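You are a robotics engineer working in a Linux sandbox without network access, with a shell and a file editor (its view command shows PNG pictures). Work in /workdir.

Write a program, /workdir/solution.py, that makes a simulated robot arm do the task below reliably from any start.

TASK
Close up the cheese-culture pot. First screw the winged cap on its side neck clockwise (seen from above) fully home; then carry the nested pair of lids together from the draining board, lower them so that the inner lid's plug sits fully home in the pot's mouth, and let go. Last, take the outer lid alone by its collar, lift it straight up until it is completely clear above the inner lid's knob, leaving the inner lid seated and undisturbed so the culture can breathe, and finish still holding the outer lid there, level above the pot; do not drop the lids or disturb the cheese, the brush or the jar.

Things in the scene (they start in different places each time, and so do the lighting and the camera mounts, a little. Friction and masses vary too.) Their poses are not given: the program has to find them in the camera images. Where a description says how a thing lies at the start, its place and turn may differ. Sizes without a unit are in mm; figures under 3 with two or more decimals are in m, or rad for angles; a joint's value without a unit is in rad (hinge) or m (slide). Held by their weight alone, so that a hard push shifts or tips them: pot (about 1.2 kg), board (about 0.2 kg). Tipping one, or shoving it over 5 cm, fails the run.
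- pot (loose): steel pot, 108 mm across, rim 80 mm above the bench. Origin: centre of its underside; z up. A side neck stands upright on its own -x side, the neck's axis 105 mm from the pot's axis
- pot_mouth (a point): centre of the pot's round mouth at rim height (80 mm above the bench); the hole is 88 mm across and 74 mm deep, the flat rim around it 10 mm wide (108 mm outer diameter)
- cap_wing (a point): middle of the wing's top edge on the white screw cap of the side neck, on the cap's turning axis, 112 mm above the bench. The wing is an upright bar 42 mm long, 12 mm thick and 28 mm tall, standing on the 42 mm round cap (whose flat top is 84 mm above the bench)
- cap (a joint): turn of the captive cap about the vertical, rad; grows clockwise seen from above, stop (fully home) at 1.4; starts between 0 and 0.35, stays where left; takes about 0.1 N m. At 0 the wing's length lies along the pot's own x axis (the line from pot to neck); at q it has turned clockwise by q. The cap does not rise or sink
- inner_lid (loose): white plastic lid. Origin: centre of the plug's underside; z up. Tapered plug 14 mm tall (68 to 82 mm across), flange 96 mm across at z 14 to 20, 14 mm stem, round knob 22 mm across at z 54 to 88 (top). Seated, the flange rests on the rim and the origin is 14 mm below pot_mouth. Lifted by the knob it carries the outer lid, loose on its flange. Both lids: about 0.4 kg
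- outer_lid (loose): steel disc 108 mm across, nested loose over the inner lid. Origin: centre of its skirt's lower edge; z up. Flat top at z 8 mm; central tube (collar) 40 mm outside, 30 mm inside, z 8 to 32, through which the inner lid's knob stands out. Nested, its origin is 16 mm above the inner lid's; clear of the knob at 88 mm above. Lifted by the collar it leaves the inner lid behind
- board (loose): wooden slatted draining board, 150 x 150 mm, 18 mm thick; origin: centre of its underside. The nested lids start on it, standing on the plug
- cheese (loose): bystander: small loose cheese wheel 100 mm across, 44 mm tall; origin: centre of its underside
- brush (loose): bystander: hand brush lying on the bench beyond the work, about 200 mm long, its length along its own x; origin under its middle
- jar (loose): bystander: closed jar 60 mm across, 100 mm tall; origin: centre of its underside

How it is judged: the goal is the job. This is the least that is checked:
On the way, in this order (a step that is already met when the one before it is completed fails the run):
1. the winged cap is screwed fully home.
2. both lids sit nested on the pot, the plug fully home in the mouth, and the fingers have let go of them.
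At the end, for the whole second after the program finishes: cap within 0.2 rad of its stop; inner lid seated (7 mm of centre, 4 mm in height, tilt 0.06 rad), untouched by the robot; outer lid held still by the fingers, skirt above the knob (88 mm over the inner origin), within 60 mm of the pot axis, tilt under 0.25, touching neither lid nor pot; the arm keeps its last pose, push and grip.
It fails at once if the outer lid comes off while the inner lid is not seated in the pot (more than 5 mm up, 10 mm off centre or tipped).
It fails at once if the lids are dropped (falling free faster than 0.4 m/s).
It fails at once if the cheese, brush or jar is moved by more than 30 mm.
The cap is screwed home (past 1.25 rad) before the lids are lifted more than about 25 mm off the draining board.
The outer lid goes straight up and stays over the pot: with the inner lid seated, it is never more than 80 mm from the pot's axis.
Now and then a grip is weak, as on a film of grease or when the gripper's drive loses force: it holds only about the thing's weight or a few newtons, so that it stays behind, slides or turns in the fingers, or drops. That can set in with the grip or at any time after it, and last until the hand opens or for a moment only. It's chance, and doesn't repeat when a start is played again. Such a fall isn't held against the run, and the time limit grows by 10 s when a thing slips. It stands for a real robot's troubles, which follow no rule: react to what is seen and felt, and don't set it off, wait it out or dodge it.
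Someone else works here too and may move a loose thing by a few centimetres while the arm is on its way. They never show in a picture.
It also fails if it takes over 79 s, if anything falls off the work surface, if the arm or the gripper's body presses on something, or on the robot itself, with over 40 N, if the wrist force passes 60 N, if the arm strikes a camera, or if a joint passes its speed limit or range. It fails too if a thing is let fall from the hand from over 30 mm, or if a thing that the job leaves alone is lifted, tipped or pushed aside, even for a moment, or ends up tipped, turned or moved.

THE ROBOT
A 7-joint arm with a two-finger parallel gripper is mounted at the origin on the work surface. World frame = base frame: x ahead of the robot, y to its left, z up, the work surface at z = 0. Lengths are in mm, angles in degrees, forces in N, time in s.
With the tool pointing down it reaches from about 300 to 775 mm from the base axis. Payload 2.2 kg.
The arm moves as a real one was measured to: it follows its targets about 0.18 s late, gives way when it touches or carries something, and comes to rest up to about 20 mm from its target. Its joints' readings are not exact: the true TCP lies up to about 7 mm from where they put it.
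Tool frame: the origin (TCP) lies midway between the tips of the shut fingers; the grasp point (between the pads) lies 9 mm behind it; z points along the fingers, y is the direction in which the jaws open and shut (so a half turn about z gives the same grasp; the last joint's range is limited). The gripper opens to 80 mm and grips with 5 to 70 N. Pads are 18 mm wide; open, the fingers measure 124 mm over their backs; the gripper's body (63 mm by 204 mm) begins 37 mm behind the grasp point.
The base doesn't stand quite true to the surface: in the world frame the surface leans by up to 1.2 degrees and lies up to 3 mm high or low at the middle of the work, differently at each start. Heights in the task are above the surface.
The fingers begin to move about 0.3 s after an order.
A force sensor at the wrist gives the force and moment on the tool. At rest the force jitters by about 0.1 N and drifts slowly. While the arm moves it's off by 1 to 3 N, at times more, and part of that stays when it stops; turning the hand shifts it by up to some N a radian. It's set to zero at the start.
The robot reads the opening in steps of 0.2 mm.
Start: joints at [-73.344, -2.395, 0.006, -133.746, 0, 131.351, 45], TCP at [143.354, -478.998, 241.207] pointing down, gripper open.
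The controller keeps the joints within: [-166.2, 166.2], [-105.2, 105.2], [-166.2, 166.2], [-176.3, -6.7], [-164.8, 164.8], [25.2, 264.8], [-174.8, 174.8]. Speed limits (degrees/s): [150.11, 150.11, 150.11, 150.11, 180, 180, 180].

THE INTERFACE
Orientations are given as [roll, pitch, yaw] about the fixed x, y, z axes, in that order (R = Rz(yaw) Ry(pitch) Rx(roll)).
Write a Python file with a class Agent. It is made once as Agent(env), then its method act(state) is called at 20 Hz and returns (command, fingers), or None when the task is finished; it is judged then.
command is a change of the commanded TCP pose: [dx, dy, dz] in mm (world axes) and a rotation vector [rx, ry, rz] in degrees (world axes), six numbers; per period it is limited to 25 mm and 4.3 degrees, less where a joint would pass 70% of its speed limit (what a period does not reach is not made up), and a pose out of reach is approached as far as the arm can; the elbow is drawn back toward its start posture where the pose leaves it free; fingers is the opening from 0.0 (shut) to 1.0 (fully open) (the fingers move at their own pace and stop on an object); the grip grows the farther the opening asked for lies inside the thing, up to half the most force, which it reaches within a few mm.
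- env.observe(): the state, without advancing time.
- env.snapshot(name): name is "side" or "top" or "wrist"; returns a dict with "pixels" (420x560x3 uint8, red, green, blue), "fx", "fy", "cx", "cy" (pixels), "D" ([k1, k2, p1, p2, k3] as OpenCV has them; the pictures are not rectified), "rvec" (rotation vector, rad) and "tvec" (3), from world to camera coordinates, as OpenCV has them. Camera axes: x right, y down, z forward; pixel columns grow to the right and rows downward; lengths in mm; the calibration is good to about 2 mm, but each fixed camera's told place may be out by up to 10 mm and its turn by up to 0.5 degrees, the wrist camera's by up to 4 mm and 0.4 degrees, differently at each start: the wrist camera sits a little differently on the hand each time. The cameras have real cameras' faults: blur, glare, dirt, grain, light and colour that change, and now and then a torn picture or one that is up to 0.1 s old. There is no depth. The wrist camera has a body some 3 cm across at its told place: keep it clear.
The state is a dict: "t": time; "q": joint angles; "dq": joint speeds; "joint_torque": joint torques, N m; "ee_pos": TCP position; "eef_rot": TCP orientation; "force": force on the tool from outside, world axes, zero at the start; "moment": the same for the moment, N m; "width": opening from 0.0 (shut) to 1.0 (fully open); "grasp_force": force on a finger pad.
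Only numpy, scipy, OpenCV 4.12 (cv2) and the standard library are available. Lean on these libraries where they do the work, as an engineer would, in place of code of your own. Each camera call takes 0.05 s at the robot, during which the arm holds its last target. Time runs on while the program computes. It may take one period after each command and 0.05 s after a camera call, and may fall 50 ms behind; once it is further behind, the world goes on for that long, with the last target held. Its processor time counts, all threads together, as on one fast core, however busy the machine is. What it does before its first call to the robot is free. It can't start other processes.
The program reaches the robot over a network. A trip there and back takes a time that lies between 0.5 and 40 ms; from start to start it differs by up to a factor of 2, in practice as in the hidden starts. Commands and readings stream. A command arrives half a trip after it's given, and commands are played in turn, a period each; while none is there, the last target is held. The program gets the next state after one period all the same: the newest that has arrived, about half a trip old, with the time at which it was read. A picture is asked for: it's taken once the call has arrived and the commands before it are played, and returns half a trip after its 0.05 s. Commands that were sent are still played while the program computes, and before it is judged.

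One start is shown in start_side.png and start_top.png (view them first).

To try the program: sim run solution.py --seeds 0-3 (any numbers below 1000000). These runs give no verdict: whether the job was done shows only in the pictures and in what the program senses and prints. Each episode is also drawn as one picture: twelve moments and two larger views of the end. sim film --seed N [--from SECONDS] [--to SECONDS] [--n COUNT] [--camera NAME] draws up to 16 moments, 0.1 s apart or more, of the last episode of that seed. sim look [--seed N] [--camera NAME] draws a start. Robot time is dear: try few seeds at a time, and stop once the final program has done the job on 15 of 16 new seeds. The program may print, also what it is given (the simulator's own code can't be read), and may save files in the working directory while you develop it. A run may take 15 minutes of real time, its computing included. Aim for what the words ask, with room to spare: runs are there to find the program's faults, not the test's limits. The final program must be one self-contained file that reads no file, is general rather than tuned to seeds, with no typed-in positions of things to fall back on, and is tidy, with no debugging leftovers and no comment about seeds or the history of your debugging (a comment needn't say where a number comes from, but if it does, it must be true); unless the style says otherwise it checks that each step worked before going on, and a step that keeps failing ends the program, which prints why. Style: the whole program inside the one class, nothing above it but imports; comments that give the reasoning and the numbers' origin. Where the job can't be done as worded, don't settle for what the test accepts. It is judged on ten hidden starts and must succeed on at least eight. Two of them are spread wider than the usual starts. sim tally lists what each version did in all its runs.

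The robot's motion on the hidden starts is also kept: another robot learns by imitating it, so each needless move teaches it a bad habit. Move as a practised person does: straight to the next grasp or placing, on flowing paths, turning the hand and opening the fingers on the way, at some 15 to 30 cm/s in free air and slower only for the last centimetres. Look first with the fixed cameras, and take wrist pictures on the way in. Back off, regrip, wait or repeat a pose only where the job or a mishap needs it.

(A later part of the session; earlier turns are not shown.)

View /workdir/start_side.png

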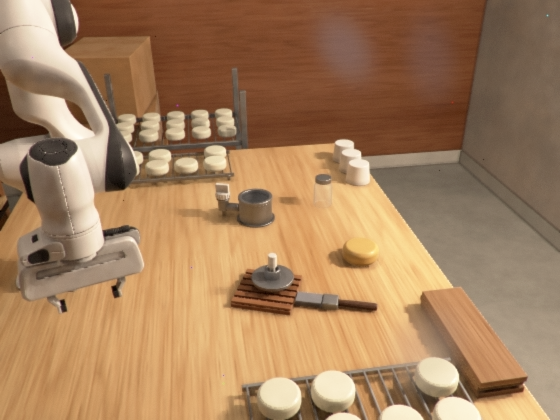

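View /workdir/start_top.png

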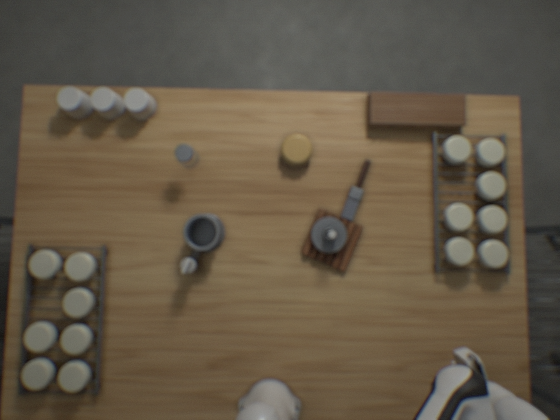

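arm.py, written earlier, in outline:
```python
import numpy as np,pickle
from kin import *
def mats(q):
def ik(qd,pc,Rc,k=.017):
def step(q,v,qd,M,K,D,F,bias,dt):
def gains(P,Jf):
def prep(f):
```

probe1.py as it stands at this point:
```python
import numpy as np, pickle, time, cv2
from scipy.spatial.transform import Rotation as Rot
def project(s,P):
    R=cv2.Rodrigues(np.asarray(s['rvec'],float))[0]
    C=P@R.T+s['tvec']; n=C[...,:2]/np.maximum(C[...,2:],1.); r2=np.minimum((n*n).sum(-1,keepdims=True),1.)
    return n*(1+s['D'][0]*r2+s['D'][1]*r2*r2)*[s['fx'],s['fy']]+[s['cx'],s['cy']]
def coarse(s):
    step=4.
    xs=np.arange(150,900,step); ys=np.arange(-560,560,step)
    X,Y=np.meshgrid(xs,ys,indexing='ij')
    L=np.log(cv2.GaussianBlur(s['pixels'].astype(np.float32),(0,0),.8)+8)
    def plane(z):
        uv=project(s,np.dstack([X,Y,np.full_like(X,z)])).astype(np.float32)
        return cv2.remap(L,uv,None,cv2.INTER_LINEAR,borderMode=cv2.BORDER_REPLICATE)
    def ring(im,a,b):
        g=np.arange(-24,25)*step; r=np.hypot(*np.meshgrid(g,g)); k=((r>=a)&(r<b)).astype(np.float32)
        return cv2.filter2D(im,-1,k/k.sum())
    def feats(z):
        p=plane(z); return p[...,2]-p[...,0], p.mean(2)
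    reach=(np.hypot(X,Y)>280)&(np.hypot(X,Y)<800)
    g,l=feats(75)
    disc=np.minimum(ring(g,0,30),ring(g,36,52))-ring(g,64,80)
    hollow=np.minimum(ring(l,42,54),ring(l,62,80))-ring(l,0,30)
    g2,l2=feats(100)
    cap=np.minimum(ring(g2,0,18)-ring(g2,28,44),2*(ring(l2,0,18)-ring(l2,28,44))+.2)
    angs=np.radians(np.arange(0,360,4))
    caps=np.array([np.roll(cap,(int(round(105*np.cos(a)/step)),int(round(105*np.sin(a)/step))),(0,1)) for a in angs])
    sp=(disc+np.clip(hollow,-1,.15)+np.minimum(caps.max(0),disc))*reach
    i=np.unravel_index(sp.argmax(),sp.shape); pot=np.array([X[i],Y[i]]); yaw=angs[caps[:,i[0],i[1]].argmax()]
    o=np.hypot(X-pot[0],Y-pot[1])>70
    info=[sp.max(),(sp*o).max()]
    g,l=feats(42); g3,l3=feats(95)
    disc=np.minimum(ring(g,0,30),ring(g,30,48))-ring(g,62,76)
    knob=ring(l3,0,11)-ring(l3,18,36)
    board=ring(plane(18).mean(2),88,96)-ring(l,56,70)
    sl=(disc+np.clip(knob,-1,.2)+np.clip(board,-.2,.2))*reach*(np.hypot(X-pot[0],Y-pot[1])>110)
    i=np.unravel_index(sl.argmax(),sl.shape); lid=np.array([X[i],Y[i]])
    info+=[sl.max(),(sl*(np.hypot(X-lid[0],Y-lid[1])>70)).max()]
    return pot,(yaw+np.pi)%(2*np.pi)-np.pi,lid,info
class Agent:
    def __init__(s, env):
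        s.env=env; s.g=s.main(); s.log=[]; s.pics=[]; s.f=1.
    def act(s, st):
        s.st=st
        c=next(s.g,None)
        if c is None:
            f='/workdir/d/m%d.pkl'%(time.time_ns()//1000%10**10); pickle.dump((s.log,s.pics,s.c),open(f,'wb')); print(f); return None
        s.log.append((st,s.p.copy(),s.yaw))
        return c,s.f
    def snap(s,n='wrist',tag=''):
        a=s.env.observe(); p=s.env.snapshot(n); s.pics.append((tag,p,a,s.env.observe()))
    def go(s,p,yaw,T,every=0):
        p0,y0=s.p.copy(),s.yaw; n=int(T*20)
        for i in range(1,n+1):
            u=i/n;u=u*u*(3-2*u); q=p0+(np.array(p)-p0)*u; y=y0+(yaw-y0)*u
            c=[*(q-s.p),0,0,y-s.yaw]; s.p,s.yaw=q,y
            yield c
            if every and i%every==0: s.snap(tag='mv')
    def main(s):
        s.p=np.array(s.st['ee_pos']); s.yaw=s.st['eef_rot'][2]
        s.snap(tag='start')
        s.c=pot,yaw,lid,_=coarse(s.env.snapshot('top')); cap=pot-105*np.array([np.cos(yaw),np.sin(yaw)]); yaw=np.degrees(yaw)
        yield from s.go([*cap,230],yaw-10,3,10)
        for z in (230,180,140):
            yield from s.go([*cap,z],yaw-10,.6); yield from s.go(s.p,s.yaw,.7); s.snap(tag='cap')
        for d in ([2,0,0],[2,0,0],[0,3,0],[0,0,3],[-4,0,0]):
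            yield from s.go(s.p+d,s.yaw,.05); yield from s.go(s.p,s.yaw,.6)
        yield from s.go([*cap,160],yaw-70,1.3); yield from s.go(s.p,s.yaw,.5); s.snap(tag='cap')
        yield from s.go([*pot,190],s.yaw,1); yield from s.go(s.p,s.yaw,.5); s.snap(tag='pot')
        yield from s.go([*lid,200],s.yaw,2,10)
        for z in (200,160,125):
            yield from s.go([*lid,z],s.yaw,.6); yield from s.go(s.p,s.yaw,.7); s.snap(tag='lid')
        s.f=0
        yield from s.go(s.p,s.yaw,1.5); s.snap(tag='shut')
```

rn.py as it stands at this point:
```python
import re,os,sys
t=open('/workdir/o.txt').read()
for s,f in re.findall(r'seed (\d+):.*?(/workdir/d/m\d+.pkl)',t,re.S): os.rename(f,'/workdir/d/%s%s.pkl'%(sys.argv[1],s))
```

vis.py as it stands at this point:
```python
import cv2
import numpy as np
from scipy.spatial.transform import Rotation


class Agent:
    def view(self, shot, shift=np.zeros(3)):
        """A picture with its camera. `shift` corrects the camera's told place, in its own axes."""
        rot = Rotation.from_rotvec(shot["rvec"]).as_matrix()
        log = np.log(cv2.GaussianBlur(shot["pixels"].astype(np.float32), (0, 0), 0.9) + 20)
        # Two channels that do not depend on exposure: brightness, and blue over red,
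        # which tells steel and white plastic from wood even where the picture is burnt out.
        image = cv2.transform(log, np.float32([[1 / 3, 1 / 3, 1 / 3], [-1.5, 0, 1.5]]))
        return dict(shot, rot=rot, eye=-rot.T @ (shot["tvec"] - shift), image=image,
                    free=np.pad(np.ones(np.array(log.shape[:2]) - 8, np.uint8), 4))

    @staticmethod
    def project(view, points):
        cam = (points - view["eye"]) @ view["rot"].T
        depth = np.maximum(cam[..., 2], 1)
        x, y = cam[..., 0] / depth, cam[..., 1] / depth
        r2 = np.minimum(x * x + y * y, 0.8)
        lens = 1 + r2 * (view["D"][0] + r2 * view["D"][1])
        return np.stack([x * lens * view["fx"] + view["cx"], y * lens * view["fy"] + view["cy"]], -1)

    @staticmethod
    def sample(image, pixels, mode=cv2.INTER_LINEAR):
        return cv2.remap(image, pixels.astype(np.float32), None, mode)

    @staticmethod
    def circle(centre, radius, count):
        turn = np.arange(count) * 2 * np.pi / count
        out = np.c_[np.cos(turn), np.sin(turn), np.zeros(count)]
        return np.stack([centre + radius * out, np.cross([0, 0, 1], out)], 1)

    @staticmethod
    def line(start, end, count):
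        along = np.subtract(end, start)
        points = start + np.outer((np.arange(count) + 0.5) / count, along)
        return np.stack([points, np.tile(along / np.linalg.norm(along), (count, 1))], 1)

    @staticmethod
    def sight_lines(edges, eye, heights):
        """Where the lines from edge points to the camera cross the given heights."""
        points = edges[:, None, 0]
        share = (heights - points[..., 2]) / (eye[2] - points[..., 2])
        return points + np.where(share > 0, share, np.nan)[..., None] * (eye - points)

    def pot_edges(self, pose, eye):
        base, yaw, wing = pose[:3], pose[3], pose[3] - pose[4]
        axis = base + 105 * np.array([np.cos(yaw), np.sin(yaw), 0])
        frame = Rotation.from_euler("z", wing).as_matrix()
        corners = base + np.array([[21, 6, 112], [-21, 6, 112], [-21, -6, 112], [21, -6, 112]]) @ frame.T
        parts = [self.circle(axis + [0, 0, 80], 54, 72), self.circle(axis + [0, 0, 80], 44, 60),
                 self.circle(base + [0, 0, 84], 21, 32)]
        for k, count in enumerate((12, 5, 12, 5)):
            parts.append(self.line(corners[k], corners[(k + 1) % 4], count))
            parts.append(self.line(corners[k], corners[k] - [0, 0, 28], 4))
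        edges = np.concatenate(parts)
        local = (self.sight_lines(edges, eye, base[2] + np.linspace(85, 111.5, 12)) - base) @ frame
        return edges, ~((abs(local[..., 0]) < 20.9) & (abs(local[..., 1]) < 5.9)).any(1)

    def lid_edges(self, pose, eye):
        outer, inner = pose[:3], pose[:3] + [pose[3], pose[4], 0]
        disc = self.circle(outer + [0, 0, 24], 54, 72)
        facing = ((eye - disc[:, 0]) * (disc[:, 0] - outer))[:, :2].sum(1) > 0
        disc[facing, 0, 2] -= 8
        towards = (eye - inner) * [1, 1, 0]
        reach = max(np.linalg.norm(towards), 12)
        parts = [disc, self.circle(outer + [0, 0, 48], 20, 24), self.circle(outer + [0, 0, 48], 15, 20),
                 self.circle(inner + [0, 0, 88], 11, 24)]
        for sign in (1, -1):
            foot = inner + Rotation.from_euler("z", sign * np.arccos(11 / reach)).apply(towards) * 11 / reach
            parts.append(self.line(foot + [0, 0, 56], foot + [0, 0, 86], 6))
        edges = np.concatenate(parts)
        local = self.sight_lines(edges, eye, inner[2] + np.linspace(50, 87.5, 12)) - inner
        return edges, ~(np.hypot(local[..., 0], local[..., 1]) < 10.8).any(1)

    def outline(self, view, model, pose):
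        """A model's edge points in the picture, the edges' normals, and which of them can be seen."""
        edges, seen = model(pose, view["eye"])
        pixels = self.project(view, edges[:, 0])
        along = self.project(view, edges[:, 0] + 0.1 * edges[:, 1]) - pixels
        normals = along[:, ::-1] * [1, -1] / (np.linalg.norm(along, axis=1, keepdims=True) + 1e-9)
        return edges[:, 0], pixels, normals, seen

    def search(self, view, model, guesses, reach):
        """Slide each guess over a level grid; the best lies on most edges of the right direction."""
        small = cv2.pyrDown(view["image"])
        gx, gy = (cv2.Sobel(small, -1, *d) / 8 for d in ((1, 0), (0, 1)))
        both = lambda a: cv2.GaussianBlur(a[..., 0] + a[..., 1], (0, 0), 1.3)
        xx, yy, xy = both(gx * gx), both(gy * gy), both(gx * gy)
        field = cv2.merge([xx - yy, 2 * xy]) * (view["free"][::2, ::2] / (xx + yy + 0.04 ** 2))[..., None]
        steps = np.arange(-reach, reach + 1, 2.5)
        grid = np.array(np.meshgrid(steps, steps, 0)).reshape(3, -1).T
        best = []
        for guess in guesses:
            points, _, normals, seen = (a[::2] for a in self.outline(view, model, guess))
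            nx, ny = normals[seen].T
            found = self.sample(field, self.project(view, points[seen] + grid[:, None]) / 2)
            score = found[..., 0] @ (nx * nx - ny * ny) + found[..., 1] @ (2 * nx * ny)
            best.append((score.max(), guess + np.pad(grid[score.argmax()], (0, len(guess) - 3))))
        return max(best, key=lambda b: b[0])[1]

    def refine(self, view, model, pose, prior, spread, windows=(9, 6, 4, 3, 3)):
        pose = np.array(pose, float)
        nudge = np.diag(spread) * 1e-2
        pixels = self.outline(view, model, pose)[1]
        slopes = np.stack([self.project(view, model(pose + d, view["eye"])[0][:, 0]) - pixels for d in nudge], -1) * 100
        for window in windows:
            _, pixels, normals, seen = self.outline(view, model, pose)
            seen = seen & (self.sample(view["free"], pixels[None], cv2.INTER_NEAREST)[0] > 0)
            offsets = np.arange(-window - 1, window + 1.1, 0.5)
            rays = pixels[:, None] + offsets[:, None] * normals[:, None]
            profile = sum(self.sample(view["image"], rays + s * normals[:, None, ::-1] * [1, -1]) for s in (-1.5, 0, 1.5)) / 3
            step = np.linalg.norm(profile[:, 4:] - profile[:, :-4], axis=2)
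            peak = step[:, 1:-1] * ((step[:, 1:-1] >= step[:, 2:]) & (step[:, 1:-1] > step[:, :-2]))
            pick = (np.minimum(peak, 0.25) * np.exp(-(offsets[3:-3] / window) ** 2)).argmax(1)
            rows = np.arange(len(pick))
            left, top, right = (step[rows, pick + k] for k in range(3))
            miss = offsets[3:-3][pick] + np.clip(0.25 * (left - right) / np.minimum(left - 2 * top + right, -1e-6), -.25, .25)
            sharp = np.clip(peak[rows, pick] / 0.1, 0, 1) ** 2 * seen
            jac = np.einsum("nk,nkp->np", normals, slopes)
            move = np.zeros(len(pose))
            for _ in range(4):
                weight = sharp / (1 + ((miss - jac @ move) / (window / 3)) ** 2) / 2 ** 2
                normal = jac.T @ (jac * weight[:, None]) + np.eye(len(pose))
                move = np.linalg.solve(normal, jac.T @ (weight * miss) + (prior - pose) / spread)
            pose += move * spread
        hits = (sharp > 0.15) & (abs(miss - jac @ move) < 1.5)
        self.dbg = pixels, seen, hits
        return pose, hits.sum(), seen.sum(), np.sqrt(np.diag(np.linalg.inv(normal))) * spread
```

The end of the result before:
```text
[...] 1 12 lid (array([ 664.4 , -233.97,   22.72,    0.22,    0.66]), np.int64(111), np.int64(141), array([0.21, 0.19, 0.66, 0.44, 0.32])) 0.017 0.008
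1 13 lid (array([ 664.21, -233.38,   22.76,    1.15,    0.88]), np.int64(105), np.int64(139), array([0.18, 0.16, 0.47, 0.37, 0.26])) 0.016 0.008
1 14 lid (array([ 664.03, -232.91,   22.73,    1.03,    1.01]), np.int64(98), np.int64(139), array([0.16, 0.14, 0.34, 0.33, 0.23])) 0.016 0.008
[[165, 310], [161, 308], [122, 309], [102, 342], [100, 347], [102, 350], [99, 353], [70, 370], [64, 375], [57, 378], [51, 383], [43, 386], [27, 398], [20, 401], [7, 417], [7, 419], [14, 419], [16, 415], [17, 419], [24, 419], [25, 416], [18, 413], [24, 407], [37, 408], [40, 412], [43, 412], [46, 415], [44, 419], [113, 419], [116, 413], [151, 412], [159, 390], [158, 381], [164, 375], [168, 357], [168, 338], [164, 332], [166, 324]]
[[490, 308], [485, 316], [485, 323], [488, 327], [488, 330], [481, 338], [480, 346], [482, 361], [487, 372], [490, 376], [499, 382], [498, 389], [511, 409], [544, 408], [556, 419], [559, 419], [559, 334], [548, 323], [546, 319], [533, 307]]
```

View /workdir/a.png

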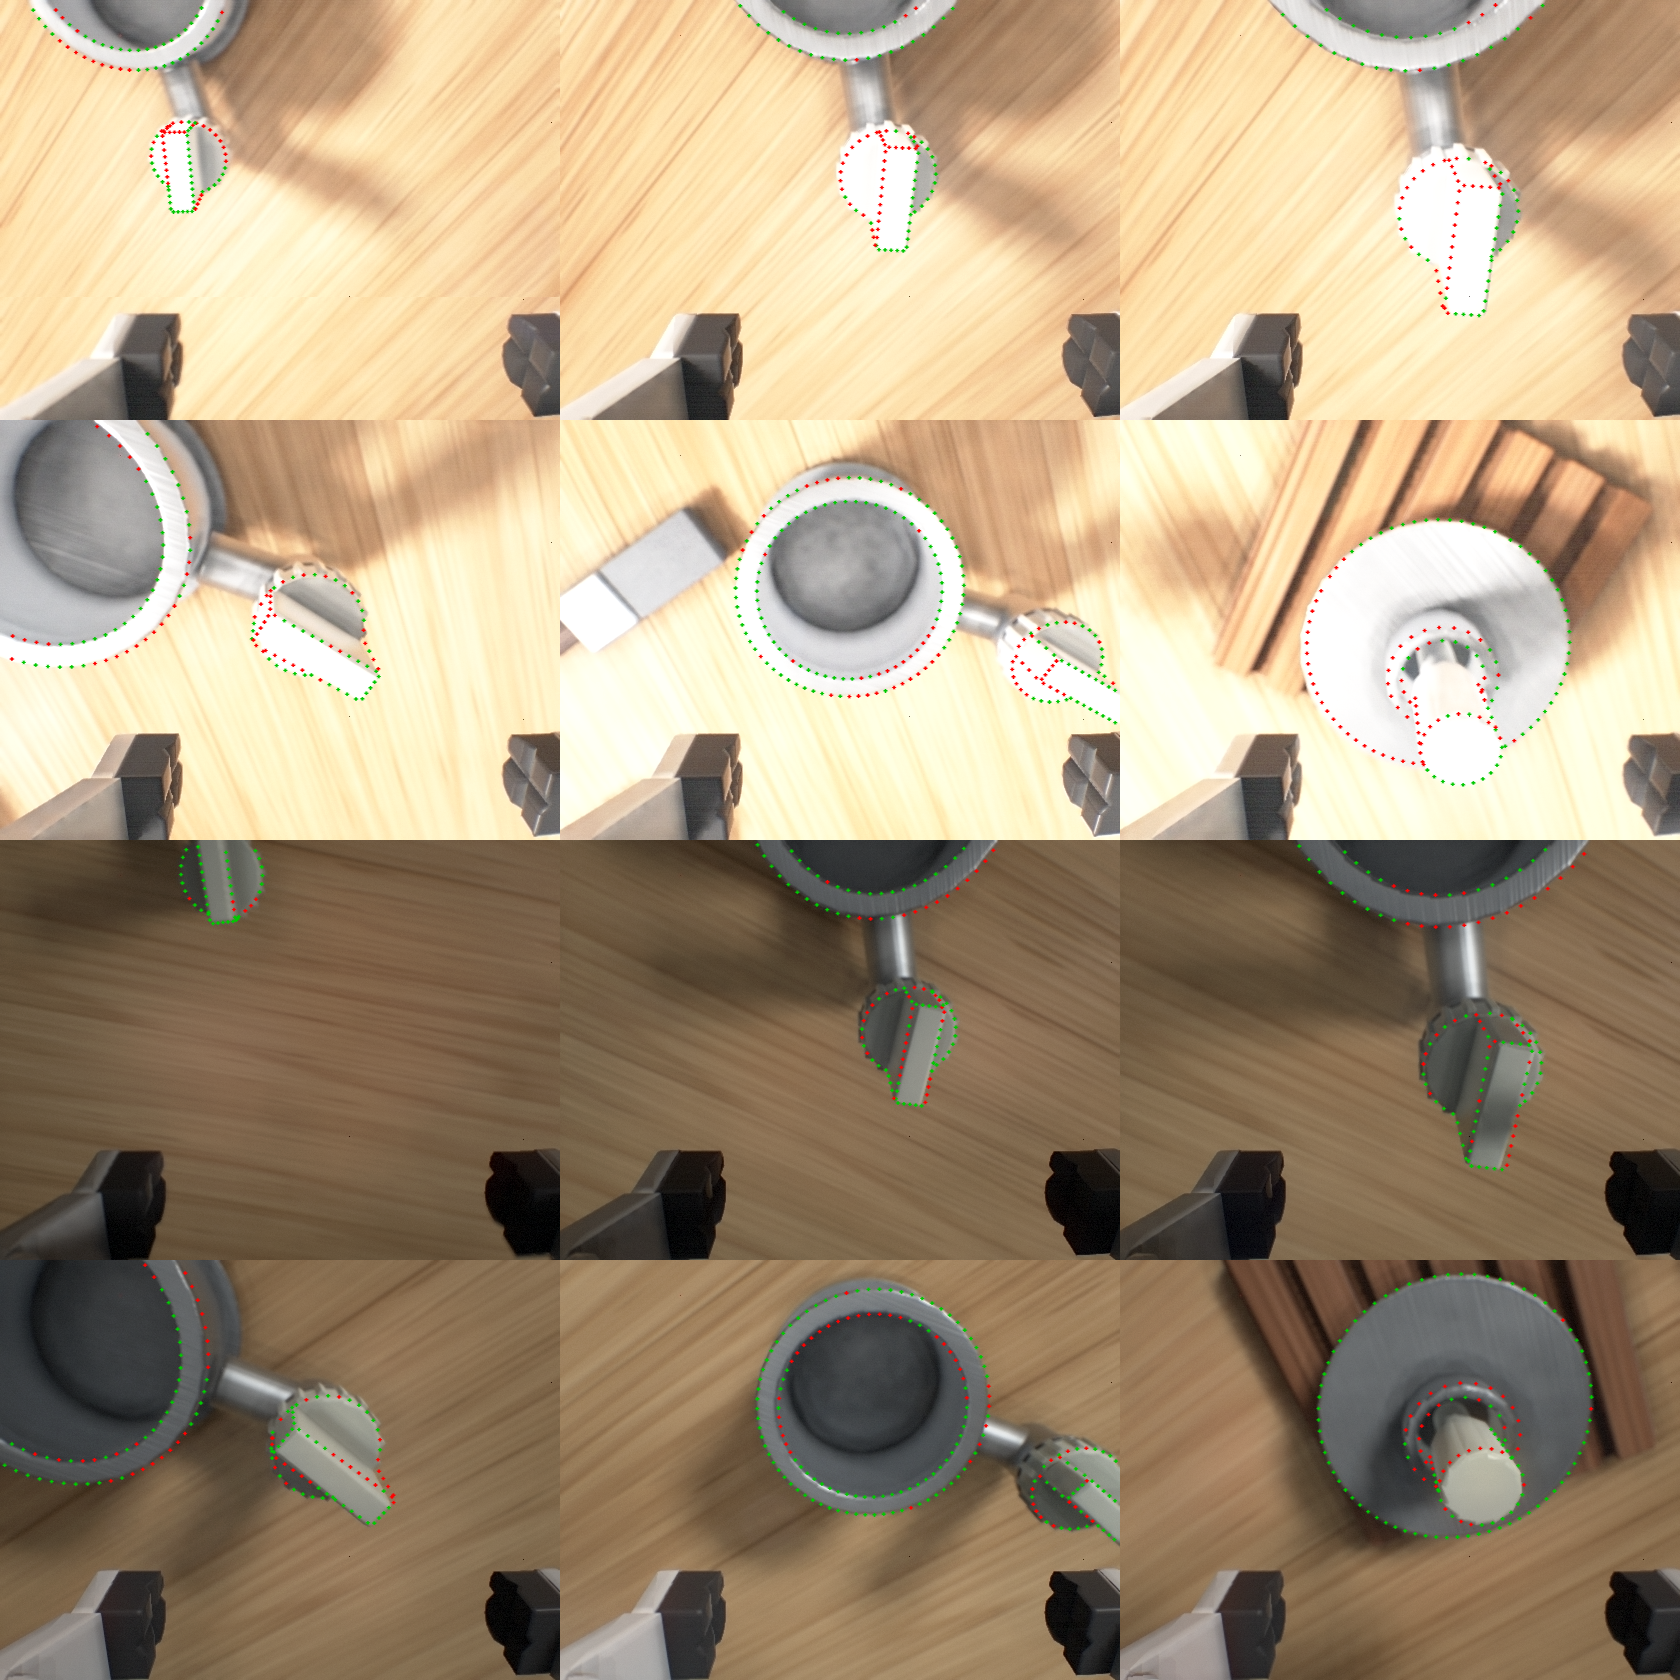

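```bash
cd /workdir; cat > f2.py <<'E'
import pickle,glob
from vis import *
np.set_printoptions(precision=2,suppress=True,linewidth=200)
A=Agent()
s=pickle.load(open('d/start10.pkl','rb'))['wrist']
K=np.array([[s['fx'],0,s['cx']],[0,s['fy'],s['cy']],[0,0,1]])
polys=[[(124,308.5),(163,308.5),(166.3,313),(166,324)],[(168.5,338),(168.5,357),(164,375)],[(159,390),(151.5,412),(117,412.5)],[(533,307),(490,307.5),(484.7,316),(484.7,323)],[(487,331),(480,341),(481.5,361),(488,374)],[(498,389),(511,409),(543,408.3)]]
P=[np.c_[cv2.undistortPoints(np.array(p,float)[:,None],K,s['D'])[:,0]*104,np.full(len(p),104)] for p in polys]
def model(pose,eye):
    e=np.concatenate([A.line(a+pose,b+pose,8) for p in P for a,b in zip(p,p[1:])]);return e,np.ones(len(e),bool)
out=[]
for f in sorted(glob.glob('d/start*.pkl')):
    s=pickle.load(open(f,'rb'))['wrist'];v=A.view(dict(s,rvec=np.zeros(3),tvec=np.zeros(3)))
    g=np.zeros(3);x=A.search(v,model,[g+[a,b,0] for a in(0,1.25) for b in (0,1.25)],7.5);r=A.refine(v,model,x,g,np.full(3,3.),(10,7,5,3,3));print(r);out.append(r[0])
out=np.array(out);print(out.mean(0),out.std(0),out.min(0),out.max(0));m=out.mean(0)
print(np.linalg.norm(out-m,axis=1))
for p in P: print((p+m).round(1).tolist())
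R=Rotation.from_rotvec([-14.58,-14.54,89.18],degrees=True)
print(R.apply(m))
for p in P: print((R.apply(p+m)+[68.13,-15.7,-93.43]).round(1).tolist())
E
python3 f2.py
cat > ctl.py <<'E'
from arm import *
import sys
np.set_printoptions(precision=2,suppress=True,linewidth=200)
P0=np.load('armp.npy')
Fm=np.array([.85,.75,1.,.75,.5,.45,.36]);Bm=np.array([.55,1.35,-.3,-1.17,0,-.15,0])
def run(par,seed):
    rng=np.random.default_rng(seed);P=P0.copy()[None];P[0,:7]*=rng.uniform(.7,1.5,7);P[0,7:14]*=rng.uniform(0,1.3);P[0,19]+=rng.uniform(-.01,.03)
    az=rng.uniform(-.5,.5);g=np.array([np.cos(az),np.sin(az),0])*rng.uniform(450,700)+[0,0,130];yaw=rng.uniform(-110,-50)
    Rr=Rot.from_euler('xyz',[180,0,yaw],degrees=True);a=rng.uniform(0,6.3);p0=g+[200*np.cos(a)*.5,250*np.sin(a),70]
    qd=q0.copy();qd[0]=np.degrees(az);qd[6]=45+np.degrees(az)-yaw
    for _ in range(5):qd=ik(qd,p0,Rr,0)
    q=np.radians(qd)[None];v=0*q
    ss=lambda u:(lambda u:u*u*(3-2*u))(np.clip(u,0,1))
    def ref(t): return p0+(g-p0)*[1,1,0]*ss(t/1.6)+np.array([0,0,-70])*ss((t-1.2)/1.5)+np.array([3,-2,0])*ss((t-1.8)/.4)+np.array([0,0,-28])*ss((t-3.5)/1.5)+np.array([0,0,85])*ss((t-5.8)/2)
    I=np.zeros(6);s=np.zeros(7);T=[-1];H=[q[0]];E=[]
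    for i in range(180):
        t=i*.05;p,R,_,_=fk(np.degrees(q[0]));M,Jf,J=mats(np.degrees(q[0]))
        err=np.r_[(ref(t-par['lag'])-p)/1e3,(Rr*Rot.from_matrix(R).inv()).as_rotvec()];vel=np.r_[(ref(t)-ref(t-.05))/50,0,0,0]
        Ji=np.linalg.pinv(J);K=.73*Kq+Jf.T@Kx@Jf;D=.95*Dq+1.3*Jf.T@Dx@Jf
        want=Ji@(vel+par['ks']*err);s=np.clip(s+want*.05/par['eps'],-1,1)
        I+=par['ki']*.05*err
        off=J@np.linalg.solve(K,par['ff']*Fm*s+par['fd']*D@Ji@vel-Bm*.5)+I+par['kp']*err
        qd=ik(np.degrees(q[0]),ref(t)+off[:3]*1e3,Rot.from_rotvec(off[3:])*Rr,0);T.append(t);H.append(np.radians(qd))
        Kt,Dt=gains(P,Jf);load=J.T@np.array([0,0,-3*(t>6.1),0,0,0])
        for k in range(4):
            tt=t+.0125*(k+.5)-P[0,19];u=np.array([np.interp(tt,T,h) for h in np.array(H).T])
            q,v=step(q,v,u,(M+.1*np.eye(7))[None],Kt,Dt,P[:,:7],P[:,7:14]+load,.0125)
        E.append(np.r_[err[:3]*1e3,np.degrees(err[3:])])
    E=np.array(E);h=np.hypot(E[:,0],E[:,1])
    return [h[:35].max(),h[45],h[60:70].max(),abs(E[62:70,2]).max(),h[70:116].max(),abs(E[104:116,2]).max(),h[116:165].max(),np.abs(E[60:,3:5]).max(),np.ptp(E[165:,:3],axis=0).max()]
from multiprocessing import Pool
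base=dict(lag=.14,ks=3,eps=.004,ki=1.5,kp=.3,ff=.8,fd=1)
def ev(ch):
    par=dict(base,**ch);return ch,np.mean([run(par,s) for s in range(6)],0)
if __name__=='__main__':
    L=eval(sys.argv[1])
    for r in Pool(4).imap(ev,L):print(r[1],r[0])
E
OMP_NUM_THREADS=1 python3 ctl.py "[{},dict(ff=0,fd=0,lag=.27),dict(ff=0,fd=0,lag=.27,ki=3,kp=.5),dict(ff=0,ki=3),dict(fd=0,lag=.27),dict(ki=.7),dict(ki=2.5),dict(kp=0),dict(kp=.6),dict(ks=0),dict(ks=8),dict(eps=.0015),dict(eps=.01),dict(ff=.5),dict(ff=1.),dict(lag=.18)]"
```

```text
(array([ 3.83,  0.4 , -2.88]), np.int64(98), np.int64(108), array([0.07, 0.12, 0.18]))
(array([-0.19, -0.13, -2.63]), np.int64(111), np.int64(111), array([0.06, 0.11, 0.17]))
(array([ 2.79,  1.12, -1.67]), np.int64(95), np.int64(107), array([0.07, 0.13, 0.18]))
(array([ 2.69, -1.54, -3.93]), np.int64(114), np.int64(118), array([0.07, 0.12, 0.18]))
(array([ 2.57, -3.44,  0.16]), np.int64(110), np.int64(120), array([0.07, 0.11, 0.18]))
(array([ 3.44, -5.  , -1.68]), np.int64(103), np.int64(119), array([0.07, 0.12, 0.19]))
(array([ 5.18, -0.05, -2.3 ]), np.int64(82), np.int64(107), array([0.12, 0.13, 0.26]))
(array([ 1.38, -1.57, -3.38]), np.int64(118), np.int64(120), array([0.06, 0.11, 0.17]))
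(array([ 0.87, -0.47, -3.54]), np.int64(97), np.int64(111), array([0.07, 0.12, 0.17]))
(array([ 3.9 , -1.42, -3.76]), np.int64(108), np.int64(116), array([0.07, 0.12, 0.18]))
(array([-0.01, -0.13, -0.14]), np.int64(120), np.int64(120), array([0.06, 0.1 , 0.16]))
(array([ 3.38,  1.05, -0.75]), np.int64(101), np.int64(111), array([0.07, 0.13, 0.18]))
(array([ 4.55, -0.77, -0.75]), np.int64(58), np.int64(118), array([0.33, 0.24, 0.64]))
(array([ 4.07, -0.87, -4.42]), np.int64(97), np.int64(107), array([0.07, 0.13, 0.18]))
(array([ 3.35,  0.03, -2.83]), np.int64(107), np.int64(109), array([0.07, 0.12, 0.18]))
(array([-1.03, -1.88, -5.19]), np.int64(106), np.int64(112), array([0.07, 0.11, 0.17]))
[ 2.55 -0.92 -2.48] [1.77 1.54 1.52] [-1.03 -5.   -5.19] [5.18 1.12 0.16]
[1.88 2.86 2.21 1.58 3.65 4.26 2.78 1.61 2.04 1.93 3.55 2.75 2.65 2.46 1.29 4.59]
[[-32.9, 28.9, 101.5], [-23.7, 29.0, 101.5], [-22.9, 30.1, 101.5], [-23.0, 32.7, 101.5]]
[[-22.3, 36.0, 101.5], [-22.3, 40.4, 101.5], [-23.3, 44.6, 101.5]]
[[-24.4, 48.1, 101.5], [-26.2, 53.2, 101.5], [-34.4, 53.4, 101.5]]
[[64.3, 28.4, 101.5], [54.1, 28.5, 101.5], [52.8, 30.5, 101.5], [52.8, 32.2, 101.5]]
[[53.3, 34.0, 101.5], [51.7, 36.4, 101.5], [52.0, 41.2, 101.5], [53.6, 44.3, 101.5]]
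[[56.1, 47.9, 101.5], [59.5, 53.0, 101.5], [67.9, 53.4, 101.5]]
[ 1.66  2.55 -2.06]
[[8.5, -48.6, -6.4], [8.3, -39.4, -6.4], [7.3, -38.6, -6.7], [4.9, -38.7, -7.6]]
[[1.8, -38.0, -8.6], [-2.5, -38.0, -10.0], [-6.4, -39.0, -11.4]]
[[-9.7, -40.1, -12.5], [-14.6, -41.9, -14.1], [-14.7, -50.1, -14.1]]
[[8.9, 48.6, -6.3], [8.8, 38.4, -6.3], [6.9, 37.1, -6.9], [5.3, 37.1, -7.4]]
[[3.5, 37.6, -8.0], [1.3, 36.0, -8.8], [-3.2, 36.3, -10.3], [-6.2, 37.9, -11.3]]
[[-9.7, 40.4, -12.5], [-14.5, 43.8, -14.1], [-14.9, 52.2, -14.2]]
[4.66 1.96 1.36 1.4  1.27 0.55 1.5  0.26 0.51] {}
[5.38 1.53 2.67 0.7  2.52 0.15 3.97 0.85 0.93] {'ff': 0, 'fd': 0, 'lag': 0.27}
[5.18 2.1  1.24 0.8  1.81 0.39 4.6  0.64 0.42] {'ff': 0, 'fd': 0, 'lag': 0.27, 'ki': 3, 'kp': 0.5}
[7.39 2.02 0.65 0.61 1.75 0.71 4.2  0.65 0.49] {'ff': 0, 'ki': 3}
[3.01 1.37 1.11 0.51 1.18 0.29 1.88 0.23 0.72] {'fd': 0, 'lag': 0.27}
[4.83 1.62 1.24 1.43 1.34 0.4  1.68 0.25 0.42] {'ki': 0.7}
[4.8  2.63 1.23 0.77 1.36 0.58 1.52 0.25 0.47] {'ki': 2.5}
[5.07 2.27 1.86 1.4  1.6  0.76 1.74 0.29 1.03] {'kp': 0}
[4.54 1.94 1.11 1.13 0.94 0.53 1.73 0.25 0.47] {'kp': 0.6}
[4.74 1.86 1.3  1.54 1.34 0.13 3.2  0.37 0.63] {'ks': 0}
[4.66 2.11 1.12 1.09 1.11 0.49 1.53 0.23 0.61] {'ks': 8}
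[4.27 2.1  1.06 1.24 1.04 0.47 1.53 0.23 0.74] {'eps': 0.0015}
[5.44 1.91 1.38 1.23 1.25 0.27 2.06 0.4  0.81] {'eps': 0.01}
[5.65 1.55 1.07 1.22 1.29 0.39 2.05 0.44 0.26] {'ff': 0.5}
[4.27 2.64 1.27 1.25 1.1  0.66 1.71 0.27 0.86] {'ff': 1.0}
[5.29 2.82 1.59 0.76 1.21 0.66 1.51 0.24 0.66] {'lag': 0.18}
```

```bash
cd /workdir; cat > solution.py <<'E'
from collections import deque

import cv2
import numpy as np
from scipy.spatial.transform import Rotation


class Agent:
    """Screws the cap home, seats the nested lids on the pot and lifts the outer lid off again.

    Units are mm, rad, N and s. The job is one generator that yields a command each period.
    pot  = [x, y, z of the bench under the cap's axis, yaw of the pot, turn of the cap]
    lids = [x, y of the outer lid, z of the inner lid's origin, x, y of the knob from the outer lid]
    """

    UP = np.array([0.0, 0.0, 1.0])
    CAP_STOP = 1.4
    KNOB_GRIP = 56
    PALM_TOUCH = 88 - 46

    LINKS = ((0, 333, 0), (0, 0, -90), (0, 316, 90), (82.5, 0, 90), (-82.5, 384, -90), (0, 0, 90), (88, 0, 90))
    JOINT_SPRINGS = np.diag([29, 22, 36, 18, 26, 18, 7.3])
    FLANGE_SPRINGS = np.diag([400, 400, 400, 15, 15, 15])
    JOINT_FRICTION = np.array([0.85, 0.75, 1.0, 0.75, 0.5, 0.45, 0.36])
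    LAG = 0.26

    PAD_OUTLINES = (((-32.9, 28.9), (-23.7, 29.0), (-22.9, 30.1), (-23.0, 32.7)),
                    ((-22.3, 36.0), (-22.3, 40.4), (-23.3, 44.6)),
                    ((-24.4, 48.1), (-26.2, 53.2), (-34.4, 53.4)),
                    ((64.3, 28.4), (54.1, 28.5), (52.8, 30.5), (52.8, 32.2)),
                    ((53.3, 34.0), (51.7, 36.4), (52.0, 41.2), (53.6, 44.3)),
                    ((56.1, 47.9), (59.5, 53.0), (67.9, 53.4)))
    PAD_DEPTH = 101.5

    def __init__(self, env):
        self.env = env
        self.steps = self.job()
        self.state = None

    def act(self, state):
        self.dt = 0.05 if self.state is None else float(np.clip(state["t"] - self.state["t"], 0.02, 0.12))
        self.state = state
        self.now = state["t"]
        self.tcp = np.array(state["ee_pos"], float)
        self.hand = Rotation.from_euler("xyz", state["eef_rot"], degrees=True)
        self.width = 80 * state["width"]
        try:
            next(self.steps)
        except StopIteration:
            return None
        return self.servo(), self.opening / 80

    def note(self, *a):
        pass

    # ------------------------------------------------------------------ the job

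    def job(self):
        self.start_servo()
        self.calibrate_wrist()
        if not self.survey():
            print("Stopped: the pot and the lids were not found in the top picture")
            return
        for step in (self.screw_cap, self.seat_lids, self.lift_outer_lid):
            for _ in range(4):
                trouble = yield from step()
                if not trouble:
                    break
                print(f"{self.now:.1f} s, {step.__name__}: {trouble}")
            else:
                print(f"Stopped: {step.__name__} keeps failing")
                return
        print("Done")

    def screw_cap(self):
        home = self.pot[3] - self.CAP_STOP
        half_turns = np.pi * np.arange(-2, 3)
        options = [h for h in half_turns if max(abs(self.wrist_angle(self.pot, self.pot[3] + h)),
                                                abs(self.wrist_angle(self.pot, home + h))) < np.radians(166)]
        flip = min(options or half_turns, key=lambda h: abs(self.pot[3] - self.pot[4] + h - self.yaw))
        self.opening = 46
        aim = lambda: (self.pot[:3] + 93 * self.UP, self.pot[3] - self.pot[4] + flip)
        trouble = yield from self.approach(aim, self.see_pot, gate=45)
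        if trouble:
            return trouble
        if (yield from self.grip(12)):
            self.note("turn")
            home = self.pot[3] - self.CAP_STOP + flip
            free = self.state["moment"][2]
            while self.hand_yaw() > home - 0.07 and self.yaw > home - 0.2:
                left = self.yaw - home
                self.steer(self.ref, home - 0.25, turn=np.clip(4 * left, 0.25, 1.1))
                yield
                if self.state["moment"][2] - free > 0.25:
                    break
            self.rest()
        self.note("open")
        yield from self.release(46, 20)
        self.pot[4] = self.CAP_STOP
        yield from self.rise(self.pot[2] + 132)
        if not self.see_pot(turns=(0.2, 0.5, 0.8, 1.1, 1.4), reach=10):
            return "cap not seen after the turn"
        if self.pot[4] < 1.3:
            return f"cap only at {self.pot[4]:.2f} rad"

    def seat_lids(self):
        yaw = self.yaw
        for place in (self.lids, self.mouth()):
            angle = self.wrist_angle(place, yaw)
            yaw += angle - np.clip(angle, -2.6, 2.6)
        self.opening = 54
        aim = lambda: (self.knob() + self.KNOB_GRIP * self.UP, yaw)
        trouble = yield from self.approach(aim, self.see_lids, gate=54)
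        if trouble:
            return trouble
        if not (yield from self.grip(22)):
            yield from self.release(54, 30)
            yield from self.rise(self.lids[2] + 130)
            return "knob missed"
        self.note("lift")
        empty = self.state["force"][2]
        self.held = self.lids[:3] - self.tcp
        self.held[:2] -= (self.lids[:2] - self.tcp[:2]) @ self.jaw()[:2] * self.jaw()[:2]
        self.load = 3.9
        yield from self.rise(self.tcp[2] + 15, speed=100)
        self.see_held()
        aim = lambda: (self.mouth() - self.held + 6 * self.UP, yaw)
        trouble = yield from self.approach(aim, self.see_mouth, gate=24, arch=22, stop=False)
        if trouble:
            return trouble
        self.note("seat")
        seat = self.mouth() - self.held - 14 * self.UP
        yield from self.touch_down(seat - 8 * self.UP, empty + 1.0, 30)
        self.note("seated", self.tcp - seat)
        self.load = 0
        self.lids = np.r_[self.tcp + self.held, 0, 0]
        self.held = None
        yield from self.release(62, 48)

    def lift_outer_lid(self):
        self.see_lids(reach=5)
        self.note("palm")
        goal = self.knob() + self.PALM_TOUCH * self.UP
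        yield from self.touch_down(goal - 5 * self.UP, self.state["force"][2] + 2, 15)
        self.note("touched", self.tcp - goal)
        if not (yield from self.grip(40)):
            return "collar missed"
        self.note("lift")
        self.held = self.lids[:3] - self.tcp
        self.load = 2.5
        goal = self.ref + 90 * self.UP
        while np.linalg.norm(goal - self.ref) > 0.5:
            self.steer(goal, self.yaw, climb=70)
            yield
        for _ in range(12):
            yield
        self.see_held()

    def mouth(self):
        return self.pot[:3] + [105 * np.cos(self.pot[3]), 105 * np.sin(self.pot[3]), 80]

    def knob(self):
        return self.lids[:3] + [self.lids[3], self.lids[4], 0]

    def jaw(self):
        return self.hand.apply([0, 1, 0])

    def hand_yaw(self):
        return self.yaw + (np.radians(self.state["eef_rot"][2]) - self.yaw + np.pi) % (2 * np.pi) - np.pi

    @staticmethod
    def wrist_angle(place, yaw):
        return np.pi / 4 + np.arctan2(place[1], place[0]) - yaw

    # ------------------------------------------------------------------ moves

    def approach(self, aim, look, gate, arch=70, stop=True):
        self.note("approach")
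        seen, looked, waited = 0, -1.0, 0.0
        while True:
            goal, yaw = aim()
            gap = np.linalg.norm((goal - self.ref)[:2])
            real_gap = np.linalg.norm((goal - self.tcp)[:2])
            if real_gap < 100 and self.tcp[2] - goal[2] > gate - 8 and self.now - looked > 0.28:
                looked = self.now
                if look():
                    seen = seen + 1 if np.linalg.norm(aim()[0] - goal) < 5 else 1
                else:
                    seen = 0
                goal, yaw = aim()
            lined_up = seen >= 2 and gap < 10 and abs(yaw - self.yaw) < 0.1
            height = 0 if lined_up else gate + min(arch, 0.7 * gap)
            low = goal[2] + height - self.ref[2]
            speed = 260 * np.clip(1 - low / 70, 0.05, 1) if gap > 30 else 260
            self.steer(goal + height * self.UP, yaw, speed=speed, climb=150 if not lined_up else 90, through=lined_up and not stop)
            yield
            if lined_up and self.ref[2] - goal[2] < 1:
                return None
            waited += self.dt * (gap < 10)
            if waited > 4:
                return "not seen"

    def rise(self, height, speed=150):
        start = self.ref.copy()
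        while self.tcp[2] < height:
            self.steer([start[0], start[1], height + 50], self.yaw, climb=speed)
            yield

    def touch_down(self, floor, force, speed):
        trim = self.trim.copy()
        while self.tcp[2] > floor[2] and self.state["force"][2] < force:
            self.steer(floor - 20 * self.UP, self.yaw, climb=speed)
            yield
        self.trim[2] = trim[2]
        self.rest()

    def grip(self, size):
        self.note("grip")
        self.opening = 0
        until = self.now + 1.6
        goal = self.ref.copy()
        while self.now < until and self.state["grasp_force"] < 20:
            self.steer(goal, self.yaw)
            yield
        return abs(self.width - size) < 4

    def release(self, opening, clear):
        self.opening = opening
        until = self.now + 1.5
        while self.width < clear and self.now < until:
            yield

    def rest(self):
        self.ref, self.yaw = self.tcp.copy(), self.hand_yaw()
        self.velocity, self.spin = np.zeros(3), 0.0
        self.trail.clear()

    def steer(self, goal, yaw, speed=260, climb=150, turn=1.3, through=False):
        def pace(distance, top, brake):
            soft = brake / 7
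            return min(top, np.sqrt(2 * brake * distance + soft ** 2) - soft)

        to_go = goal - self.ref
        gap = np.linalg.norm(to_go[:2])
        want = np.r_[to_go[:2] / max(gap, 1e-9) * pace(gap, speed, 350),
                     np.sign(to_go[2]) * pace(abs(to_go[2]) + 6 * through, climb, 300)]
        change = want - self.velocity
        self.velocity = self.velocity + change * min(1, 600 * self.dt / (np.linalg.norm(change) + 1e-9))
        self.ref = self.ref + self.velocity * self.dt
        want = np.sign(yaw - self.yaw) * pace(abs(yaw - self.yaw), turn, 2.5)
        self.spin += np.clip(want - self.spin, -4 * self.dt, 4 * self.dt)
        self.yaw += self.spin * self.dt

    # ------------------------------------------------------------------ following the reference

    def start_servo(self):
        self.trail = deque(maxlen=20)
        self.yaw = np.radians(self.state["eef_rot"][2])
        self.rest()
        self.sent = self.tcp.copy(), self.hand
        self.trim, self.slip = np.zeros(6), np.zeros(7)
        self.opening, self.load, self.held = 80, 0.0, None

    def jacobians(self):
        frame, axes, origins = np.eye(4), [], []
        for (a, d, twist), angle in zip(self.LINKS, np.radians(self.state["q"])):
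            ct, st, c, s = np.cos(np.radians(twist)), np.sin(np.radians(twist)), np.cos(angle), np.sin(angle)
            frame = frame @ [[c, -s, 0, a], [s * ct, c * ct, -st, -d * st], [s * st, c * st, ct, d * ct], [0, 0, 0, 1]]
            axes.append(frame[:3, 2])
            origins.append(frame[:3, 3])
        axes, origins = np.array(axes), np.array(origins)
        return [np.vstack([np.cross(axes, point - origins).T / 1000, axes.T])
                for point in (self.tcp, origins[-1] + 107 * axes[-1])]

    def servo(self):
        down = lambda yaw: Rotation.from_euler("xyz", [np.pi, 0, yaw])
        self.trail.append((self.now, *self.ref, self.yaw))
        times, *tracks = np.array(self.trail).T
        due = np.array([np.interp(self.now - self.LAG, times, track) for track in tracks])
        error = np.r_[(due[:3] - self.tcp) / 1000, (down(due[3]) * self.hand.inv()).as_rotvec()]
        self.error = error
        tip, flange = self.jacobians()
        wanted = np.linalg.pinv(tip) @ (np.r_[self.velocity / 1000, 0, 0, self.spin] + 3 * error)
        self.slip = np.clip(self.slip + wanted * self.dt / 0.004, -1, 1)
        torque = 0.8 * self.JOINT_FRICTION * self.slip + tip[2] * self.load
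        limit = np.repeat([0.02, 0.05], 3)
        self.trim = np.clip(self.trim + 1.5 * self.dt * np.clip(error, -limit / 5, limit / 5), -limit, limit)
        stiffness = self.JOINT_SPRINGS + flange.T @ self.FLANGE_SPRINGS @ flange
        offset = tip @ np.linalg.solve(stiffness, torque) + self.trim + 0.4 * error
        place, facing = self.sent
        shift = self.ref + 1000 * offset[:3] - place
        turn = (Rotation.from_rotvec(offset[3:]) * down(self.yaw) * facing.inv()).as_rotvec(degrees=True)
        shift *= min(1, 22 / (np.linalg.norm(shift) + 1e-9))
        turn *= min(1, 4.2 / (np.linalg.norm(turn) + 1e-9))
        self.sent = place + shift, Rotation.from_rotvec(turn, degrees=True) * facing
        return np.r_[shift, turn]

    # ------------------------------------------------------------------ looking

    def survey(self):
        view = self.view(self.env.snapshot("top"))
        cell = 4.0
        x, y = np.meshgrid(np.arange(150, 900, cell), np.arange(-600, 600, cell), indexing="ij")
        radius = np.hypot(*np.meshgrid(*2 * [np.arange(-30, 31) * cell]))

        def plane(z):
            image = self.sample(view["image"], self.project(view, np.dstack([x, y, np.full_like(x, z)])))
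            return image[..., 0], image[..., 1] / 1.5

        def ring(image, inner, outer):
            kernel = (radius >= inner) & (radius < outer)
            return cv2.filter2D(image, -1, kernel / kernel.sum())

        def best(score):
            return np.unravel_index(score.argmax(), score.shape)

        in_reach = abs(np.hypot(x, y) - 540) < 260
        light, grey = plane(100)
        cap = np.minimum(ring(grey, 0, 18) - ring(grey, 28, 44), 2 * (ring(light, 0, 18) - ring(light, 28, 44)) + 0.2)
        yaws = np.radians(np.arange(-180, 180, 3))
        caps = np.array([np.roll(cap, np.rint(105 / cell * np.array([np.cos(a), np.sin(a)])).astype(int), (0, 1))
                         for a in yaws])
        light, grey = plane(75)
        disc = np.minimum(ring(grey, 0, 30), ring(grey, 36, 52)) - ring(grey, 64, 80)
        hollow = np.minimum(ring(light, 42, 54), ring(light, 62, 80)) - ring(light, 0, 30)
        pots = (disc + np.minimum(hollow, 0.15) + np.minimum(caps.max(0), disc)) * in_reach
        i = best(pots)
        yaw = yaws[caps[:, i[0], i[1]].argmax()]
        self.pot = np.array([x[i] - 105 * np.cos(yaw), y[i] - 105 * np.sin(yaw), 0, yaw, 0.17])

        light = plane(95)[0]
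        knob = ring(light, 0, 11) - ring(light, 18, 36)
        light, grey = plane(42)
        disc = np.minimum(ring(grey, 0, 30), ring(grey, 30, 48)) - np.maximum(ring(grey, 60, 76), ring(grey, 80, 120))
        board = ring(light, 100, 120) - ring(light, 56, 72)
        lids = disc + np.minimum(knob, 0.2) + np.minimum(board, 0.15) + np.minimum(ring(light, 100, 120) - ring(light, 22, 44), 0)
        lids *= in_reach & (np.hypot(x - x[i], y - y[i]) > 100)
        j = best(lids)
        self.lids = np.array([x[j], y[j], 18, 0, 0])
        self.note("survey", self.pot, self.lids, pots[i], lids[j], (lids * (np.hypot(x - x[j], y - y[j]) > 70)).max())
        return min(pots[i], lids[j]) > 0.2

    def calibrate_wrist(self):
        corners = [np.c_[line, np.full(len(line), self.PAD_DEPTH)] for line in self.PAD_OUTLINES]
        pads = np.concatenate([self.line(a, b, 8) for line in corners for a, b in zip(line, line[1:])])
        model = lambda shift, eye: (pads + [shift, np.zeros(3)], np.ones(len(pads), bool))
        self.camera_shift = np.zeros(3)
        for _ in range(3):
            shot = self.env.snapshot("wrist")
            view = self.view(dict(shot, rvec=np.zeros(3), tvec=np.zeros(3)))
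            start = self.search(view, model, [np.array([0, 0, z]) for z in (-2.0, 2.0)], 6, 0.75)
            shift, hits, share = self.refine(view, model, start, np.zeros(3), np.full(3, 3.0))
            self.note("calib", shift, hits, share)
            if share > 0.6:
                self.camera_shift = shift
                break
        view = self.view(shot, self.camera_shift)
        self.camera_axes = view["rot"] @ self.hand.as_matrix()
        self.tcp_in_camera = view["rot"] @ (self.tcp - view["eye"])

    def wrist_view(self):
        view = self.view(self.env.snapshot("wrist"), self.camera_shift)
        view["tcp"] = view["eye"] + self.tcp_in_camera @ view["rot"]
        widths = sorted((self.width, max(self.width, self.opening)))
        for side in (1, -1):
            finger = np.array([[x, side * y, z] for x in (-11, 10) for z, back in ((-1, 16), (-45, 26))
                               for y in (widths[0] / 2 - 2, widths[1] / 2 + back)])
            self.hide(view, view["tcp"] + finger @ self.camera_axes.T @ view["rot"])
        return view

    def hide(self, view, points):
        hull = cv2.convexHull(self.project(view, points).astype(np.int32))
        cv2.fillConvexPoly(view["free"], hull, 0)

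    def see_pot(self, turns=None, reach=50):
        view = self.wrist_view()
        guesses = [np.r_[self.pot[:4], q] for q in turns] if turns else [self.pot + [0, 0, 0, a, 0] for a in (-0.06, 0, 0.06)]
        start = self.search(view, self.pot_edges, guesses, reach)
        pose, hits, share = self.refine(view, self.pot_edges, start, start, np.array([10, 10, 5, 0.08, 0.2]))
        self.note("pot", pose, hits, share)
        if hits > 40 and share > 0.4:
            self.pot = pose
            return True

    def see_lids(self, reach=55):
        view = self.wrist_view()
        start = self.search(view, self.lid_edges, [self.lids + [0, 0, z, 0, 0] for z in (-6, 0, 6)], reach)
        pose, hits, share = self.refine(view, self.lid_edges, start, np.r_[start[:3], 0, 0], np.array([10, 10, 6, 1.5, 1.5]))
        self.note("lids", pose, hits, share)
        if hits > 40 and share > 0.4:
            self.lids = pose
            return True

    def see_held(self):
        view = self.wrist_view()
        guess = np.r_[view["tcp"] + self.held, 0, 0]
        start = self.search(view, self.lid_edges, [guess - [0, 0, z, 0, 0] for z in (0, 5, 10, 15, 20)], 5)
        pose, hits, share = self.refine(view, self.lid_edges, start, start, np.array([4, 4, 4, 1, 1]))
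        self.note("held", pose[:3] - view["tcp"], pose[3:], hits, share)
        if hits > 30 and share > 0.35:
            self.held = pose[:3] - view["tcp"]
        centre = view["tcp"] + self.held
        self.hide(view, np.concatenate([self.circle(centre + z * self.UP, 56, 32)[:, 0] for z in (16, 24)]))
        return view

    def see_mouth(self):
        view = self.see_held()
        start = self.search(view, self.pot_edges, [self.pot], 50)
        pose, hits, share = self.refine(view, self.pot_edges, start, start, np.array([5, 5, 0.5, 0.03, 0.05]))
        before, old = self.mouth(), self.pot
        self.pot = pose
        self.note("mouth", pose, hits, share, self.mouth() - before)
        self.pot = old
        return True

E
sed -n '/def view/,$p' vis.py | sed 's/shot\["tvec"\] - shift/shot["tvec"] + shift/; s/guesses, reach):/guesses, reach, pitch=2.5):/; s/np.arange(-reach, reach + 1, 2.5)/np.arange(-reach, reach + 0.1, pitch)/; s/return pose, hits.sum(), seen.sum(), .*/return pose, hits.sum(), hits.sum() \/ max(seen.sum(), 1)/' >> solution.py
cat > devtail.py <<'E'

import pickle as _pk, time as _tm
_Base=Agent
class _Env:
    def __init__(s,env,o): s.e=env;s.o=o
    def observe(s): return s.e.observe()
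    def snapshot(s,n):
        p=s.e.snapshot(n);s.o._pics.append(dict(t=s.o.now,name=n,shot=p,fits=[]));return p
class Agent(_Base):
    def __init__(s,env):
        s._pics=[];s._log=[];s._notes=[];np.set_printoptions(precision=2,suppress=True,linewidth=200)
        super().__init__(_Env(env,s))
    def note(s,*a): s._notes.append('%.2f '%s.now+' '.join('%.2f'%x if isinstance(x,float) else str(x) for x in a))
    def refine(s,view,model,*a,**k):
        r=super().refine(view,model,*a,**k)
        _,px,_,seen=s.outline(view,model,r[0]);seen=seen&(s.sample(view['free'],px[None],0)[0]>0)
        s._pics[-1]['fits'].append((px[seen],getattr(model,'__name__',''),a,r));s._pics[-1]['free']=np.packbits(view['free']);s._pics[-1]['shift']=s.camera_shift
        s.note('  fit',getattr(model,'__name__',''),*r)
        return r
    def act(s,st):
        try: r=super().act(st)
        except Exception:
            import traceback;traceback.print_exc();print(traceback.format_exc());r=None
        if r is None or st['t']>75:
            f='/workdir/d/m%d.pkl'%(_tm.time_ns()//1000%10**10);_pk.dump((s._log,s._pics,s._notes),open(f,'wb'));print(f);return None
        s._log.append(dict(st,ref=s.ref.copy(),yaw=s.yaw,sent=s.sent[0],opening=s.opening,cmd=r[0],trim=s.trim.copy()));return r
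E
cat > dev.sh <<'E'
cd /workdir; cat solution.py devtail.py > dev.py; sim run dev.py --seeds $1 > o.txt; python3 rn.py r; grep -v '/workdir/d/m' o.txt
E
cat > show.py <<'E'
import pickle,sys,numpy as np,cv2
np.set_printoptions(precision=1,suppress=True,linewidth=220,floatmode='fixed')
log,pics,notes=pickle.load(open(f'/workdir/d/r{sys.argv[1]}.pkl','rb'));mode=sys.argv[2]
a,b=(float(sys.argv[3]),float(sys.argv[4])) if len(sys.argv)>4 else (0,99);k=int(sys.argv[5]) if len(sys.argv)>5 else 2
if 'n' in mode:
    for n in notes:
        if a<=float(n.split()[0])<=b and ('f' in mode or '  fit' not in n):print(n)
if 'l' in mode:
    for s in [s for s in log if a<=s['t']<=b][::k]:
        print('%.2f'%s['t'],s['ee_pos'],'ref',s['ref']-s['ee_pos'],'cmd',s['sent']-s['ee_pos'],'yaw %.1f %.1f'%(s['eef_rot'][2],np.degrees(s['yaw'])),'F',s['force'],'Mz %.2f w %.1f g %.0f'%(s['moment'][2],s['width']*80,s['grasp_force']))
if 'p' in mode:
    ims=[]
    for p in pics:
        if not a<=p['t']<=b: continue
        im=p['shot']['pixels'][...,::-1].copy()
        for (px,*_),c in zip(p['fits'],[(0,200,0),(0,0,255),(255,0,0)]*9):
            for x in px: cv2.circle(im,tuple((x*8).round().astype(int).tolist()),11,c,-1,cv2.LINE_AA,3)
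        cv2.putText(im,'%.2f'%p['t'],(5,25),0,.8,(255,0,255),2);ims.append(cv2.resize(im,None,fx=.7,fy=.7,interpolation=cv2.INTER_AREA))
    ims=ims[:25];ims+=[ims[0]*0]*(-len(ims)%5)
    cv2.imwrite('/workdir/a.png',np.vstack([np.hstack(ims[i:i+5]) for i in range(0,len(ims),5)]))
E
bash dev.sh 1; python3 show.py 1 nlp
```

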